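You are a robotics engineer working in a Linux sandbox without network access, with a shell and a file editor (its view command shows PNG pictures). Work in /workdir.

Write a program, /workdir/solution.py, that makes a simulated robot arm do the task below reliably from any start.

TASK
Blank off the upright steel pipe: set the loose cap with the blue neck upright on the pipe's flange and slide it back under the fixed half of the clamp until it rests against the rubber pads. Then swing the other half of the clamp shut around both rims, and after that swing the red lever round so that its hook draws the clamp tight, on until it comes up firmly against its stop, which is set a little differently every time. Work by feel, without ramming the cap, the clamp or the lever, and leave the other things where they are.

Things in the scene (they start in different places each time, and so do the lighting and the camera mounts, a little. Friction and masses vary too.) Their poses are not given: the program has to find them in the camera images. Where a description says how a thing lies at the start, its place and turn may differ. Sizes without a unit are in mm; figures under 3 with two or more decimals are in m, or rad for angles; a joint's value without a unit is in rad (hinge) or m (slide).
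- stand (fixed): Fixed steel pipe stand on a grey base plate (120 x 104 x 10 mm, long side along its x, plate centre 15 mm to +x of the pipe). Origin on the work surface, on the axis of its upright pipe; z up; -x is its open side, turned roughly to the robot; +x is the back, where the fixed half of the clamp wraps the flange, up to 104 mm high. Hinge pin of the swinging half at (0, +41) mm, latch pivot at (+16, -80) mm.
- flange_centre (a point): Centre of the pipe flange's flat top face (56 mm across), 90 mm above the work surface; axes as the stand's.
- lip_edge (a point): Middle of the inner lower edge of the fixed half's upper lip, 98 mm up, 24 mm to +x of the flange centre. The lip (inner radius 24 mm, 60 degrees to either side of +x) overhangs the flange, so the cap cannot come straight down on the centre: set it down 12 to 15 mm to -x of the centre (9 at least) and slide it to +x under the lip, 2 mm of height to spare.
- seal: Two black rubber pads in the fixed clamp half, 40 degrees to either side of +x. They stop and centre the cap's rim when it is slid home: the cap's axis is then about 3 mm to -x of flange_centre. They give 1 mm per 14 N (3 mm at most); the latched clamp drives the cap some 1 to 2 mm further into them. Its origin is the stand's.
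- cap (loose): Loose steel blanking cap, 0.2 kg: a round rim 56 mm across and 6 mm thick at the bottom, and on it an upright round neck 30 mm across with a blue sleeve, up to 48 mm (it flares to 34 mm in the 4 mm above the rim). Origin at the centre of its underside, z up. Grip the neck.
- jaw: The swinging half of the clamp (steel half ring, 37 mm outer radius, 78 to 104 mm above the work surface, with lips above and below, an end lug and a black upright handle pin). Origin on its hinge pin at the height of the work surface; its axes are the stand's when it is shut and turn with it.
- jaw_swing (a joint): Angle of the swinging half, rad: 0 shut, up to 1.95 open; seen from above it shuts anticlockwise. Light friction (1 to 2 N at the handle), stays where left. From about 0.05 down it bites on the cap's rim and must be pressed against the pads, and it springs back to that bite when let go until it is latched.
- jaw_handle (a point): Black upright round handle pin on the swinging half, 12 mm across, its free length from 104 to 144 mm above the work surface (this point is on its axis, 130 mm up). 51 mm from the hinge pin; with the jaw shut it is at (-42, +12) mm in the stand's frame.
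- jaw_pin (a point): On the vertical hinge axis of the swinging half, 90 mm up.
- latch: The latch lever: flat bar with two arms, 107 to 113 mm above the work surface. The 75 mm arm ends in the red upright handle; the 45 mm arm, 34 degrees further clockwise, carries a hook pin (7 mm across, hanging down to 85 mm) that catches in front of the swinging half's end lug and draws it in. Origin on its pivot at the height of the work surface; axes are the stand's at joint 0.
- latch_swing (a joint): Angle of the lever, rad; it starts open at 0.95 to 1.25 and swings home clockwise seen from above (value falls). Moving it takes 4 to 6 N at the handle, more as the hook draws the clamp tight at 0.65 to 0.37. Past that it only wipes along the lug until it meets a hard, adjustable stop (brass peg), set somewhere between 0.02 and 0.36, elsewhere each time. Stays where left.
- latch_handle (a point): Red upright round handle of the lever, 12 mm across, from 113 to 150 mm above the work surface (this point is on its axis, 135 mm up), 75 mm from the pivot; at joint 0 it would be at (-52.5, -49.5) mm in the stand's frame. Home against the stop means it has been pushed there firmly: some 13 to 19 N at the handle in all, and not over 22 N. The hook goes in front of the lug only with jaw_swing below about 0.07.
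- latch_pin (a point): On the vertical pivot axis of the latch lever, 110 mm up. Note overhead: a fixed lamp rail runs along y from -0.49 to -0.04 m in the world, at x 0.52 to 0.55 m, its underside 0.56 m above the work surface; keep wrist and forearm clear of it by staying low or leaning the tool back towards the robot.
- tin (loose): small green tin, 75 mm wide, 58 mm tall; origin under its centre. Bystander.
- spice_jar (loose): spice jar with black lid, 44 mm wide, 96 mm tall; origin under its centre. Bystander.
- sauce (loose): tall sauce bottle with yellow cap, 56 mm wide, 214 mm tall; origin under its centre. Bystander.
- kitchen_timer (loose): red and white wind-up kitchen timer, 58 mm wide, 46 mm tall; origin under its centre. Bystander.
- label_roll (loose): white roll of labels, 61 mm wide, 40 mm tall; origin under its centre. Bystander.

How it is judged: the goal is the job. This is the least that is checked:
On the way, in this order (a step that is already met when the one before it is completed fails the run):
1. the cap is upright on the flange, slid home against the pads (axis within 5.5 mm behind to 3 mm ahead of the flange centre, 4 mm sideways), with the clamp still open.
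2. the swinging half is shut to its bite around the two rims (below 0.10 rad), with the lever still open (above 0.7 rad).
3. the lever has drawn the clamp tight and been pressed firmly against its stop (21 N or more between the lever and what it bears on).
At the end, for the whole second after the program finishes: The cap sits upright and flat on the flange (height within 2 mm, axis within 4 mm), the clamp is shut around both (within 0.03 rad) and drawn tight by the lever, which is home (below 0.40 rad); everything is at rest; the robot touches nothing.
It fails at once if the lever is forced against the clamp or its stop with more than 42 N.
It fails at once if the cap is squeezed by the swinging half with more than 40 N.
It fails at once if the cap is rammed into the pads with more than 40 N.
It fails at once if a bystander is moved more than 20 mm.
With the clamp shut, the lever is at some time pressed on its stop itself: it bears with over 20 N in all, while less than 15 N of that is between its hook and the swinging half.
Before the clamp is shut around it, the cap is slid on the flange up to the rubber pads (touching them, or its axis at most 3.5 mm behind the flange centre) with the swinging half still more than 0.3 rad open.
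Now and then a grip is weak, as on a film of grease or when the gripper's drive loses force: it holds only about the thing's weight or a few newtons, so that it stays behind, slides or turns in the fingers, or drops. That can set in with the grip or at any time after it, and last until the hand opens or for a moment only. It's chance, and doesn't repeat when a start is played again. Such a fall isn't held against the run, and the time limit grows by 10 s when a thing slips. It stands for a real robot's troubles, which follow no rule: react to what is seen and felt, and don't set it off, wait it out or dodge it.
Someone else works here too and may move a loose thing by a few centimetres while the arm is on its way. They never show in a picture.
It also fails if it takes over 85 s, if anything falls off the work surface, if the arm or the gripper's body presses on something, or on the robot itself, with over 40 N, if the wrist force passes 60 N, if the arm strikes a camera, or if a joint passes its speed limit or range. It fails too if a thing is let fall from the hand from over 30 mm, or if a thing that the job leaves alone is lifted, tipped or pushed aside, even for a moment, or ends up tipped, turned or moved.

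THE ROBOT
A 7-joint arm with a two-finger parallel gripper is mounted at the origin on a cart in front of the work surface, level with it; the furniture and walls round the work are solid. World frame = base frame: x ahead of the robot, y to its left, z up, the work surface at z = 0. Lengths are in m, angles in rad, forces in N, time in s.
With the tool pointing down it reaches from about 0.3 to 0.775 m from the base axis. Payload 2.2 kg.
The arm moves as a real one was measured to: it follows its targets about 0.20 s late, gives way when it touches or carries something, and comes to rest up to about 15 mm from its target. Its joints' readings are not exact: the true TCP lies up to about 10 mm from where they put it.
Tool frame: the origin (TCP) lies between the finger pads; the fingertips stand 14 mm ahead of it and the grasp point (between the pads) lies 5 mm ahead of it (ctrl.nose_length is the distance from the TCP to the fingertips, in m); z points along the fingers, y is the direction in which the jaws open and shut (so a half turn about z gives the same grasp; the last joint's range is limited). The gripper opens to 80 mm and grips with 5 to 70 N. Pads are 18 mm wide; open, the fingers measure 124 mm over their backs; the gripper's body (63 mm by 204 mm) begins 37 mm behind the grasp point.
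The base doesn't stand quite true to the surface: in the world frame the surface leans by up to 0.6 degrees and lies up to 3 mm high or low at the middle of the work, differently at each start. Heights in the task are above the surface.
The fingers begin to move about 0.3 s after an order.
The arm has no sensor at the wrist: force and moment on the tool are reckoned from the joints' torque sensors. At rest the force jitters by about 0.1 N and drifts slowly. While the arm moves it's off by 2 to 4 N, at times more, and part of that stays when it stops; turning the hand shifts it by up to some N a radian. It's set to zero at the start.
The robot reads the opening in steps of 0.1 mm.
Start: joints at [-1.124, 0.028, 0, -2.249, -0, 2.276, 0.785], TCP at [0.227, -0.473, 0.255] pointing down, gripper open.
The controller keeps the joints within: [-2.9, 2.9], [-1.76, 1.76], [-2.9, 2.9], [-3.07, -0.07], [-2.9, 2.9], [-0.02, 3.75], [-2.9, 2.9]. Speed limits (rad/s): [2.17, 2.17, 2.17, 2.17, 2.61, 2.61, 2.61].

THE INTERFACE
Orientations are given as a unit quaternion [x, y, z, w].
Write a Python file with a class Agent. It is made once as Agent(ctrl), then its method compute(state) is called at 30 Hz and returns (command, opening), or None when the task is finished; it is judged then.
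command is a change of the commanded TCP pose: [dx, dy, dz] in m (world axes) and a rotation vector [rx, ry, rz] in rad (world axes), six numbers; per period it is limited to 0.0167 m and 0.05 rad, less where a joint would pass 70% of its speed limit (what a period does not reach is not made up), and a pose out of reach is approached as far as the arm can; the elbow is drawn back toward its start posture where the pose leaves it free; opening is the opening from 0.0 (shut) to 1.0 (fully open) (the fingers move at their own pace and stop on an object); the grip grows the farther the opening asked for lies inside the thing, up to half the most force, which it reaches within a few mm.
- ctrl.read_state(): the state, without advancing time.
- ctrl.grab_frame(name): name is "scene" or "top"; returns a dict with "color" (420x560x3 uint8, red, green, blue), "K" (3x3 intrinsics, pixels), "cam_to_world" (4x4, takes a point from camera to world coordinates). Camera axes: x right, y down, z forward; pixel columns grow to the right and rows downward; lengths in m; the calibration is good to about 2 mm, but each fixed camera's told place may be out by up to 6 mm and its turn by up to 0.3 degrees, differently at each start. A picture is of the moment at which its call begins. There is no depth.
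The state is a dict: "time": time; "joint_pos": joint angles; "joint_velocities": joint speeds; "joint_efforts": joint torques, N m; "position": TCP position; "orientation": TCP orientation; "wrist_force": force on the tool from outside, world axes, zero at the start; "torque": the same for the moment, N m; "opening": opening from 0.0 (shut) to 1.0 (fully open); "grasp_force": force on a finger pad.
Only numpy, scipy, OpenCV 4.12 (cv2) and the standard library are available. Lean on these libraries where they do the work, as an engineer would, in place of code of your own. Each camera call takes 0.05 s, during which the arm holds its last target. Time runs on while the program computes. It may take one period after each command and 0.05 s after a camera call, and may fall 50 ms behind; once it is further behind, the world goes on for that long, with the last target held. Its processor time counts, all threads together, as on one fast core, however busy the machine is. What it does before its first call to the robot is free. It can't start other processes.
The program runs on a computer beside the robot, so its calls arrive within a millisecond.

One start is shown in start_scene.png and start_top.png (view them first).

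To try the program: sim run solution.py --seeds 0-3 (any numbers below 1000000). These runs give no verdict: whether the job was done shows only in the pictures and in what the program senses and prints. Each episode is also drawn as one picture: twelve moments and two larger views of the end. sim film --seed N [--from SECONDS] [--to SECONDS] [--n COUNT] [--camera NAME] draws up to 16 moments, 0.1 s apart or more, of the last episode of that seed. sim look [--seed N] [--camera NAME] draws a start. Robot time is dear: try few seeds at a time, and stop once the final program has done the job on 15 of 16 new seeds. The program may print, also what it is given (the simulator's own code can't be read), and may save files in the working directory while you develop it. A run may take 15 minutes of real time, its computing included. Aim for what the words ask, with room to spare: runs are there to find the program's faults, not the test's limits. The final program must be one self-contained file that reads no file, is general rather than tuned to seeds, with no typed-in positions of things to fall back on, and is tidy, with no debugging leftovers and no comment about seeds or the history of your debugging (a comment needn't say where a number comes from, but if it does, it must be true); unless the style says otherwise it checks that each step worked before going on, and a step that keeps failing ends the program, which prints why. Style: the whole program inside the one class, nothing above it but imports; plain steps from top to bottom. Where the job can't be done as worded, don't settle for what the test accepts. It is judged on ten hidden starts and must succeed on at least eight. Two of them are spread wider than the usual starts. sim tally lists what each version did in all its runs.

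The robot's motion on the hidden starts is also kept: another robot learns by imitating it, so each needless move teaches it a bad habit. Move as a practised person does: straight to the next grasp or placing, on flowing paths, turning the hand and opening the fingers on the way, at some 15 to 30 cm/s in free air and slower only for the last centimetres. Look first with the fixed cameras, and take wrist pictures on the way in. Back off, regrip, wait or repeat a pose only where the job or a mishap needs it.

View /workdir/start_scene.png

View /workdir/start_top.png

```bash
cd /workdir; ls -la; sim --help; sim run --help; sim look --help; sim film --help; nproc; python3 -c "import cv2, scipy; print(cv2.__version__, scipy.__version__)"; python3 -c "import matplotlib"
```

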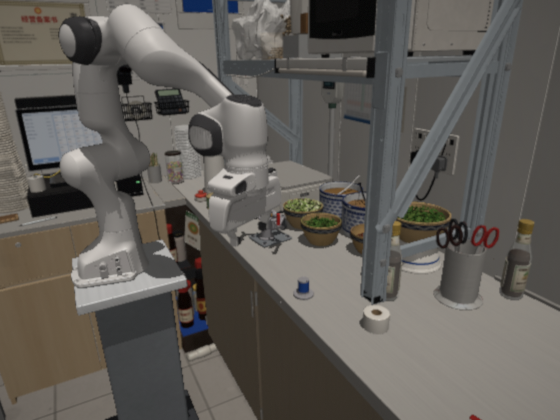

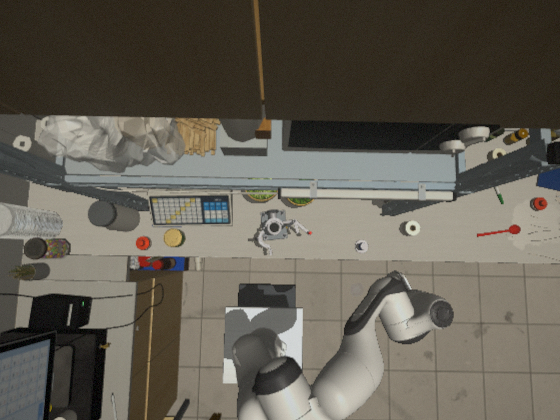

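```text
total 632
drwxr-xr-x  3 agent agent   4096 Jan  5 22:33 .
drwxr-xr-x 23 root  root    4096 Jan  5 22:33 ..
drwxr-xr-x  2 agent agent   4096 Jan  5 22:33 pics
-rw-r--r--  1 agent agent 261980 Jan  1  1970 start_scene.png
-rw-r--r--  1 agent agent 371951 Jan  1  1970 start_top.png
usage: sim [-h] {run,look,film,tally} ...

positional arguments:
  {run,look,film,tally}

options:
  -h, --help            show this help message and exit
usage: sim run [-h] [--seeds SEEDS] [--film] program

positional arguments:
  program

options:
  -h, --help     show this help message and exit
  --seeds SEEDS
  --film
usage: sim look [-h] [--seed SEED] [--camera CAMERA]

options:
  -h, --help       show this help message and exit
  --seed SEED
  --camera CAMERA
usage: sim film [-h] [--seed SEED] [--from START] [--to STOP] [--n N]
                [--camera CAMERA]

options:
  -h, --help       show this help message and exit
  --seed SEED
  --from START
  --to STOP
  --n N
  --camera CAMERA
4
4.12.0 1.16.1
Traceback (most recent call last):
  File "<string>", line 1, in <module>
    import matplotlib
ModuleNotFoundError: No module named 'matplotlib'
```

```bash
cd /workdir; mkdir -p data; cat > grab.py <<'E'
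import numpy as np, pickle, glob
class Agent:
    def __init__(s, ctrl):
        s.c=ctrl
    def compute(s, st):
        fr={n:[s.c.grab_frame(n) for _ in range(4)] for n in ("scene","top")}
        k=int(abs(fr['top'][0]['cam_to_world'][0,3])*1e7)
        pickle.dump((fr,st),open(f'data/g_{k}.pkl','wb'))
        np.set_printoptions(precision=4,suppress=True)
        print(k)
        for n in fr: print(n,fr[n][0]['K'].ravel(),fr[n][0]['cam_to_world'])
        print(st, s.c.nose_length, [a for a in dir(s.c) if a[0]!='_'])
        return None
E
time sim run grab.py --seeds 0-7 | tee grab.log | head -80; ls data pics
```

```text
seed 0: ran (1.7 s)
  peaks (forces smoothed over 0.04 s; joint_speed as a share of its limit): {'wrist_N': 0.06, 'joint_speed': 0.0}
  printed:
    4095852
    scene [403.0421   0.     274.8084   0.     403.0421 211.9756   0.       0.
       1.    ] [[ 0.8871 -0.1812  0.4244 -0.0702]
     [-0.4603 -0.2816  0.8419 -1.228 ]
     [-0.0331 -0.9423 -0.3332  0.5698]
     [ 0.      0.      0.      1.    ]]
    top [341.1435   0.     275.2562   0.     341.1435 209.8737   0.       0.
       1.    ] [[ 0.0027 -0.995   0.0999  0.4096]
     [-1.     -0.0023  0.004  -0.0388]
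     [-0.0038 -0.0999 -0.995   1.4149]
     [ 0.      0.      0.      1.    ]]
    {'time': 0.0, 'joint_pos': array([-1.1241,  0.0277,  0.0001, -2.2482, -0.    ,  2.2762,  0.7854]), 'joint_velocities': array([-0.0035, -0.0013, -0.003 , -0.0001,  0.0017,  0.0055,  0.0006]), 'joint_efforts': array([ -0.0712, -29.0504,  -0.0273,  20.8076,   0.4766,   2.2613,
            -0.0138]), 'position': array([ 0.2269, -0.4736,  0.255 ]), 'orientation': array([ 0.8462, -0.5329,  0.0001,  0.0001]), 'wrist_force': array([0., 0., 0.]), 'torque': array([-0.0024, -0.0015, -0.0036]), 'grasp_force': 0.0, 'opening': 0.9995652173913044} 0.0136 ['IKError', 'grab_frame', 'nose_length', 'read_state']
seed 1: ran (1.7 s)
  peaks (forces smoothed over 0.04 s; joint_speed as a share of its limit): {'wrist_N': 0.04, 'joint_speed': 0.0}
  printed:
    4207753
    scene [403.0421   0.     274.8084   0.     403.0421 211.9756   0.       0.
       1.    ] [[ 0.8874 -0.1669  0.4297 -0.0494]
     [-0.4609 -0.3017  0.8346 -1.2061]
     [-0.0096 -0.9387 -0.3447  0.5816]
     [ 0.      0.      0.      1.    ]]
    top [341.1435   0.     275.2562   0.     341.1435 209.8737   0.       0.
       1.    ] [[-0.0192 -0.9975  0.0673  0.4208]
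     [-0.9998  0.0188 -0.0071 -0.0408]
     [ 0.0059 -0.0674 -0.9977  1.4085]
     [ 0.      0.      0.      1.    ]]
    {'time': 0.0, 'joint_pos': array([-1.1241,  0.0277,  0.0001, -2.2482,  0.    ,  2.2762,  0.7854]), 'joint_velocities': array([-0.003 ,  0.0001,  0.0034,  0.0025,  0.0021,  0.0026,  0.0014]), 'joint_efforts': array([  0.2247, -29.0892,   0.2609,  20.7922,   0.4771,   2.2592,
            -0.0139]), 'position': array([ 0.2269, -0.4736,  0.255 ]), 'orientation': array([ 0.8462, -0.5329,  0.0001,  0.0001]), 'wrist_force': array([0., 0., 0.]), 'torque': array([ 0.0035, -0.0081,  0.0024]), 'grasp_force': 0.0, 'opening': 0.9995652173913044} 0.0136 ['IKError', 'grab_frame', 'nose_length', 'read_state']
seed 2: ran (1.7 s)
  peaks (forces smoothed over 0.04 s; joint_speed as a share of its limit): {'wrist_N': 0.06, 'joint_speed': 0.0}
  printed:
    3928614
    scene [403.0421   0.     274.8084   0.     403.0421 211.9756   0.       0.
       1.    ] [[ 0.8904 -0.1515  0.4292 -0.076 ]
     [-0.4551 -0.303   0.8373 -1.2291]
     [ 0.0032 -0.9409 -0.3388  0.5723]
     [ 0.      0.      0.      1.    ]]
    top [341.1435   0.     275.2562   0.     341.1435 209.8737   0.       0.
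       1.    ] [[-0.0293 -0.9947  0.0987  0.3929]
     [-0.9995  0.0304  0.0097 -0.0591]
     [-0.0127 -0.0984 -0.9951  1.4356]
     [ 0.      0.      0.      1.    ]]
    {'time': 0.0, 'joint_pos': array([-1.1241,  0.0277,  0.0001, -2.2482, -0.    ,  2.2762,  0.7854]), 'joint_velocities': array([ 0.0022,  0.0012,  0.0023, -0.003 ,  0.0016,  0.0006,  0.0006]), 'joint_efforts': array([ -0.1421, -29.0409,  -0.1005,  20.8115,   0.4788,   2.2625,
            -0.0189]), 'position': array([ 0.2269, -0.4736,  0.255 ]), 'orientation': array([ 0.8462, -0.5329,  0.0001,  0.0001]), 'wrist_force': array([0., 0., 0.]), 'torque': array([ 0.0009,  0.0046, -0.0025]), 'grasp_force': 0.0, 'opening': 0.9995652173913044} 0.0136 ['IKError', 'grab_frame', 'nose_length', 'read_state']
seed 3: ran (1.7 s)
  peaks (forces smoothed over 0.04 s; joint_speed as a share of its limit): {'wrist_N': 0.05, 'joint_speed': 0.0}
  printed:
    3964463
    scene [403.0421   0.     274.8084   0.     403.0421 211.9756   0.       0.
       1.    ] [[ 0.8983 -0.1191  0.423  -0.0712]
     [-0.4382 -0.3143  0.8421 -1.2151]
     [ 0.0326 -0.9418 -0.3345  0.5748]
     [ 0.      0.      0.      1.    ]]
    top [341.1435   0.     275.2562   0.     341.1435 209.8737   0.       0.
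       1.    ] [[-0.0124 -0.9956  0.0931  0.3964]
     [-0.9999  0.013   0.0054 -0.0536]
     [-0.0066 -0.093  -0.9956  1.4278]
     [ 0.      0.      0.      1.    ]]
    {'time': 0.0, 'joint_pos': array([-1.1241,  0.0277,  0.0001, -2.2482,  0.    ,  2.2762,  0.7854]), 'joint_velocities': array([ 0.0003,  0.002 , -0.0005, -0.002 ,  0.    , -0.0029,  0.    ]), 'joint_efforts': array([ -0.2984, -29.1959,  -0.2539,  20.7301,   0.4775,   2.2527,
            -0.012 ]), 'position': array([ 0.2269, -0.4736,  0.255 ]), 'orientation': array([ 0.8462, -0.5329,  0.0001,  0.0001]), 'wrist_force': array([0., 0., 0.]), 'torque': array([-0.0023, -0.0033, -0.005 ]), 'grasp_force': 0.0, 'opening': 0.9995652173913044} 0.0136 ['IKError', 'grab_frame', 'nose_length', 'read_state']
seed 4: ran (1.7 s)
  peaks (forces smoothed over 0.04 s; joint_speed as a share of its limit): {'wrist_N': 0.04, 'joint_speed': 0.0}
  printed:
    4195637
    scene [403.0421   0.     274.8084   0.     403.0421 211.9756   0.       0.
       1.    ] [[ 0.8893 -0.1688  0.425  -0.0554]
     [-0.4573 -0.3264  0.8272 -1.2015]
     [-0.0009 -0.93   -0.3675  0.6064]
     [ 0.      0.      0.      1.    ]]
    top [341.1435   0.     275.2562   0.     341.1435 209.8737   0.       0.
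       1.    ] [[-0.0328 -0.9948  0.0962  0.4196]
     [-0.9994  0.0319 -0.0105 -0.0409]
     [ 0.0074 -0.0965 -0.9953  1.4079]
     [ 0.      0.      0.      1.    ]]
    {'time': 0.0, 'joint_pos': array([-1.1241,  0.0277,  0.0001, -2.2482,  0.    ,  2.2762,  0.7854]), 'joint_velocities': array([-0.001 , -0.001 , -0.0016,  0.0011,  0.0014, -0.0008, -0.0001]), 'joint_efforts': array([  0.1796, -29.1451,   0.2094,  20.7649,   0.4713,   2.2604,
            -0.0203]), 'position': array([ 0.2269, -0.4736,  0.255 ]), 'orientation': array([ 0.8462, -0.5329,  0.0001,  0.0001]), 'wrist_force': array([0., 0., 0.]), 'torque': array([ 0.0093, -0.0066,  0.0099]), 'grasp_force': 0.0, 'opening': 0.9995652173913044} 0.0136 ['IKError', 'grab_frame', 'nose_length', 'read_state']
data:
g_3859931.pkl
g_3928614.pkl
g_3964463.pkl
g_4037478.pkl
g_4038532.pkl
g_4095852.pkl
g_4195637.pkl
g_4207753.pkl

pics:

real	0m21.138s
user	0m0.021s
sys	0m0.007s
```

```bash
cd /workdir; cat > util.py <<'E'
import pickle,re,numpy as np,cv2,os
def load(seed):
    return pickle.load(open(f'data/s{seed}.pkl','rb'))[0]
def proj(f,P):
    T=np.linalg.inv(f['cam_to_world']);p=(np.atleast_2d(P)@T[:3,:3].T+T[:3,3])@f['K'].T
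    return p[:,:2]/p[:,2:]
def crop(img,c,w,h,s):
    M=np.array([[s,0,-(c[0]-w/2)*s],[0,s,-(c[1]-h/2)*s]],float)
    return cv2.warpAffine(img,M,(int(w*s),int(h*s)),flags=cv2.INTER_CUBIC)
def save(n,img): cv2.imwrite(n,np.clip(img,0,255).astype(np.uint8)[...,::-1])
E
cat > ren.py <<'E'
import re,os,sys
t=open(sys.argv[1]).read()
for s,k in re.findall(r'seed (\d+):.*?printed:\s+(\d+)',t,re.S): os.rename(f'data/g_{k}.pkl',f'data/s{s}.pkl')
E
python3 ren.py grab.log
python3 - <<'E'
from util import *
rows=[];r2=[]
for s in range(8):
    fr=load(s);f=fr['top'][0]
    im=np.mean([g['color'] for g in fr['top']],0)
    print(np.std(fr['top'][0]['color'].astype(float)-fr['top'][1]['color'])/1.41)
    rows.append(crop(im,proj(f,[.48,-.12,0.05])[0],220,90,4))
    f=fr['scene'][0];im=np.mean([g['color'] for g in fr['scene']],0)
    r2.append(crop(im,proj(f,[.48,-.2,0.05])[0],160,130,3))
save('a.png',np.vstack([np.hstack(rows[i:i+2]) for i in range(0,8,2)]))
save('b.png',np.vstack([np.hstack(r2[i:i+4]) for i in range(0,8,4)]))
E
```

View /workdir/a.png

View /workdir/b.png

```text
2.155153656171395
2.2570340835923326
2.3144279030686183
2.1666347661948504
2.222271745221055
Traceback (most recent call last):
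  File "<stdin>", line 4, in <module>
  File "/workdir/util.py", line 3, in load
    return pickle.load(open(f'data/s{seed}.pkl','rb'))[0]
                       ~~~~^^^^^^^^^^^^^^^^^^^^^^^^^^
FileNotFoundError: [Errno 2] No such file or directory: 'data/s5.pkl'
```

```text
The path /workdir/a.png does not exist. Please provide a valid path.
```

```text
The path /workdir/b.png does not exist. Please provide a valid path.
```

```bash
cd /workdir; ls -l --time-style=full-iso data; tail -25 grab.log | cut -c1-150
```

```text
total 44128
-rw-r--r-- 1 agent agent 5648218 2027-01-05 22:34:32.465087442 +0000 g_3859931.pkl
-rw-r--r-- 1 agent agent 5648218 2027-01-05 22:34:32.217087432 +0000 g_4037478.pkl
-rw-r--r-- 1 agent agent 5648218 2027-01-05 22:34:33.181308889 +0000 g_4038532.pkl
-rw-r--r-- 1 agent agent 5648218 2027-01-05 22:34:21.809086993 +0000 s0.pkl
-rw-r--r-- 1 agent agent 5648218 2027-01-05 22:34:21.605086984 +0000 s1.pkl
-rw-r--r-- 1 agent agent 5648218 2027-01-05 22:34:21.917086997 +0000 s2.pkl
-rw-r--r-- 1 agent agent 5648218 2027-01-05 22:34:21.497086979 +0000 s3.pkl
-rw-r--r-- 1 agent agent 5648218 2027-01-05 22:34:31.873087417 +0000 s4.pkl
     [ 0.0326 -0.9418 -0.3345  0.5748]
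     [ 0.      0.      0.      1.    ]]
    top [341.1435   0.     275.2562   0.     341.1435 209.8737   0.       0.
       1.    ] [[-0.0124 -0.9956  0.0931  0.3964]
     [-0.9999  0.013   0.0054 -0.0536]
     [-0.0066 -0.093  -0.9956  1.4278]
     [ 0.      0.      0.      1.    ]]
    {'time': 0.0, 'joint_pos': array([-1.1241,  0.0277,  0.0001, -2.2482,  0.    ,  2.2762,  0.7854]), 'joint_velocities': array([ 0.0003,  0.002 , -0
            -0.012 ]), 'position': array([ 0.2269, -0.4736,  0.255 ]), 'orientation': array([ 0.8462, -0.5329,  0.0001,  0.0001]), 'wrist_force': arra
seed 4: ran (1.7 s)
  peaks (forces smoothed over 0.04 s; joint_speed as a share of its limit): {'wrist_N': 0.04, 'joint_speed': 0.0}
  printed:
    4195637
    scene [403.0421   0.     274.8084   0.     403.0421 211.9756   0.       0.
       1.    ] [[ 0.8893 -0.1688  0.425  -0.0554]
     [-0.4573 -0.3264  0.8272 -1.2015]
     [-0.0009 -0.93   -0.3675  0.6064]
     [ 0.      0.      0.      1.    ]]
    top [341.1435   0.     275.2562   0.     341.1435 209.8737   0.       0.
       1.    ] [[-0.0328 -0.9948  0.0962  0.4196]
     [-0.9994  0.0319 -0.0105 -0.0409]
     [ 0.0074 -0.0965 -0.9953  1.4079]
     [ 0.      0.      0.      1.    ]]
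    {'time': 0.0, 'joint_pos': array([-1.1241,  0.0277,  0.0001, -2.2482,  0.    ,  2.2762,  0.7854]), 'joint_velocities': array([-0.001 , -0.001 , -0
            -0.0203]), 'position': array([ 0.2269, -0.4736,  0.255 ]), 'orientation': array([ 0.8462, -0.5329,  0.0001,  0.0001]), 'wrist_force': arra
```

```bash
cd /workdir; mv data/g_3859931.pkl data/s5.pkl; mv data/g_4037478.pkl data/s6.pkl; mv data/g_4038532.pkl data/s7.pkl
python3 - <<'E'
from util import *
rows=[];r2=[]
for s in range(8):
    fr=load(s);f=fr['top'][0]
    im=np.mean([g['color'] for g in fr['top']],0)
    rows.append(crop(im,proj(f,[.48,-.12,0.05])[0],220,90,4))
    f=fr['scene'][0];im=np.mean([g['color'] for g in fr['scene']],0)
    r2.append(crop(im,proj(f,[.48,-.2,0.05])[0],160,130,3))
save('a.png',np.vstack([np.hstack(rows[i:i+2]) for i in range(0,8,2)]))
save('b.png',np.vstack([np.hstack(r2[i:i+4]) for i in range(0,8,4)]))
E
```

View /workdir/a.png

View /workdir/b.png

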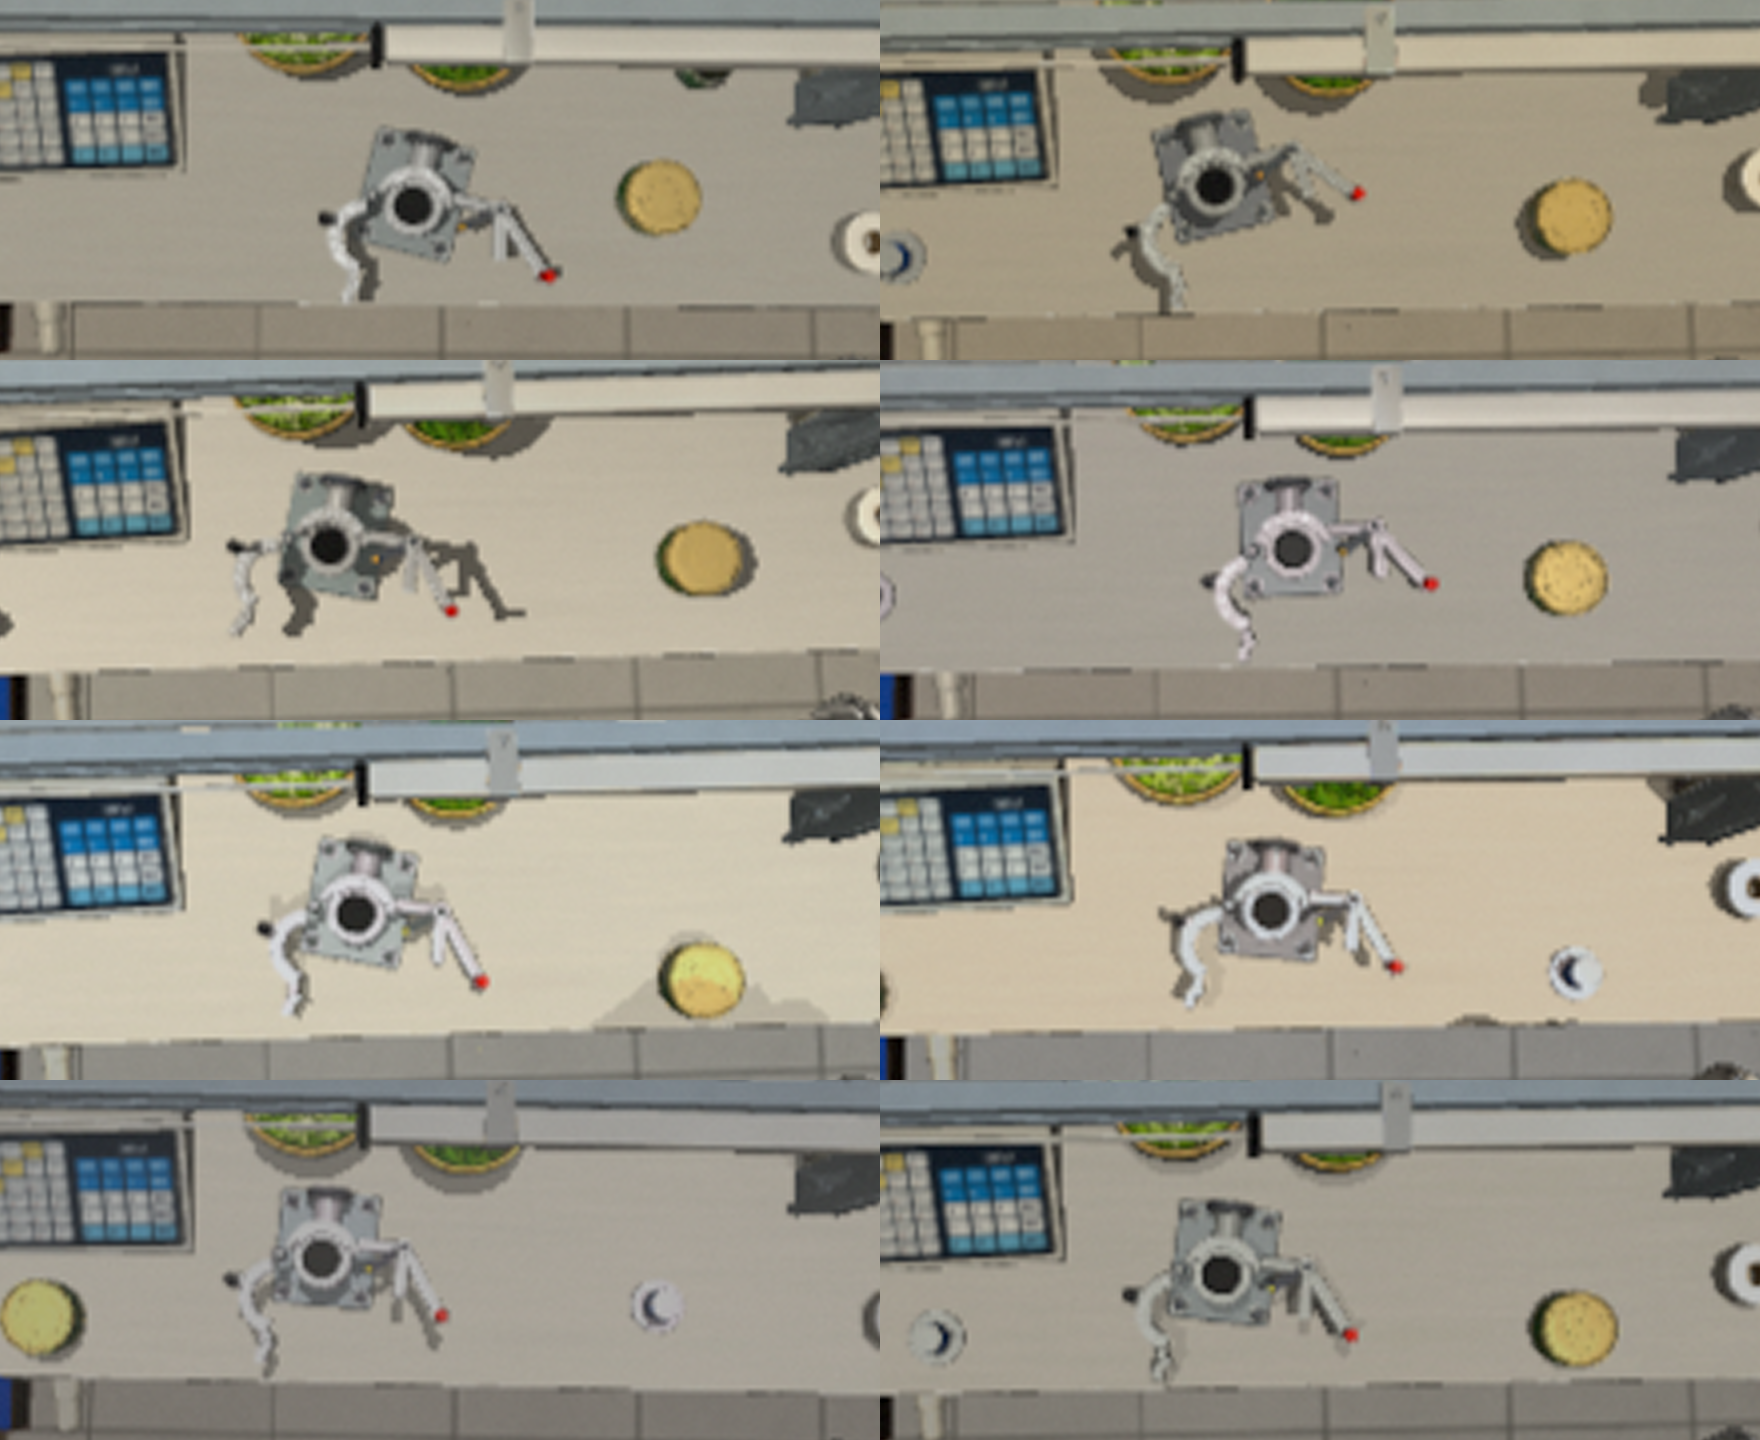

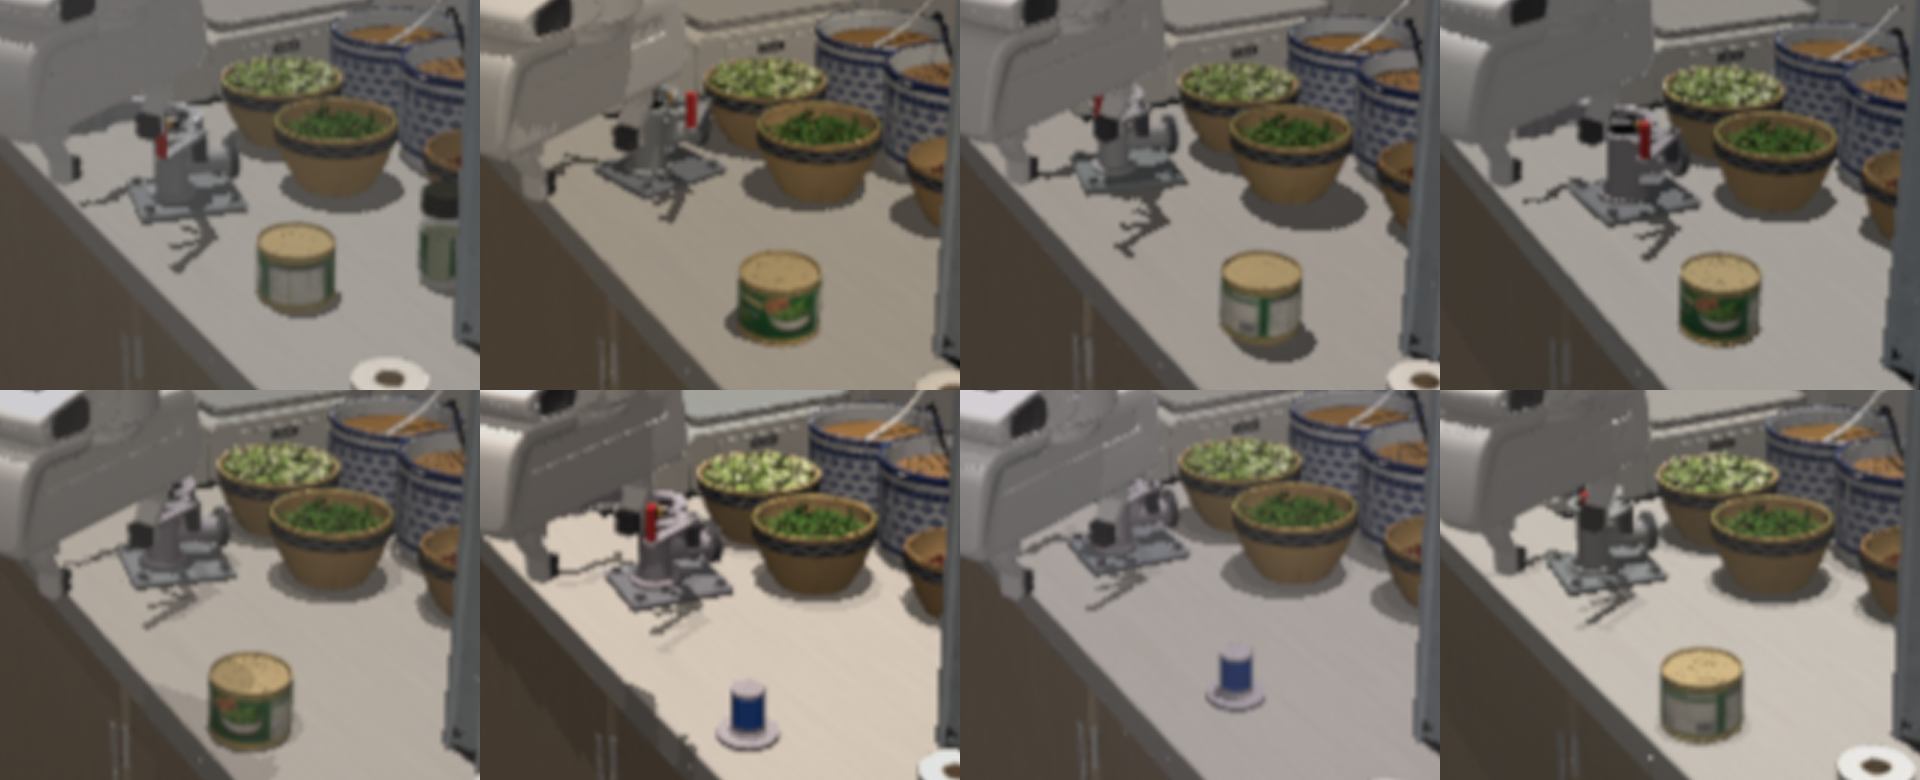

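```bash
cd /workdir; cat >> util.py <<'E'
def ortho(f,im,z,x0,x1,y0,y1,res):
    xs=np.arange(x1,x0,-res);ys=np.arange(y1,y0,-res)
    X,Y=np.meshgrid(xs,ys,indexing='ij')
    uv=proj(f,np.c_[X.ravel(),Y.ravel(),np.full(X.size,z)]).reshape(*X.shape,2).astype(np.float32)
    return cv2.remap(im.astype(np.float32),uv,None,cv2.INTER_CUBIC)
def back(f,uv,z):
    T=f['cam_to_world'];d=T[:3,:3]@np.linalg.solve(f['K'],[uv[0],uv[1],1]);return T[:3,3]+d*(z-T[2,3])/d[2]
E
python3 - <<'E'
from util import *
rows=[];r2=[]
for s in range(8):
    fr=load(s);f=fr['top'][0]
    im=np.mean([g['color'] for g in fr['top']],0)
    o=ortho(f,im,0.0,.3,.65,-.8,.7,.0017)
    for y in np.arange(-.7,.7,.1): cv2.putText(o,'|%.1f'%y,(int((.7-y)/.0017),200),0,.4,(255,255,0))
    rows.append(o)
    r2.append(ortho(f,im,0.1,.32,.6,-.17,.15,.0005))
save('a.png',np.vstack([np.hstack(rows[i:i+2]) for i in range(0,8,2)]))
save('b.png',np.vstack([np.hstack(r2[i:i+3]) for i in (0,3)]))
E
```

View /workdir/a.png

View /workdir/b.png

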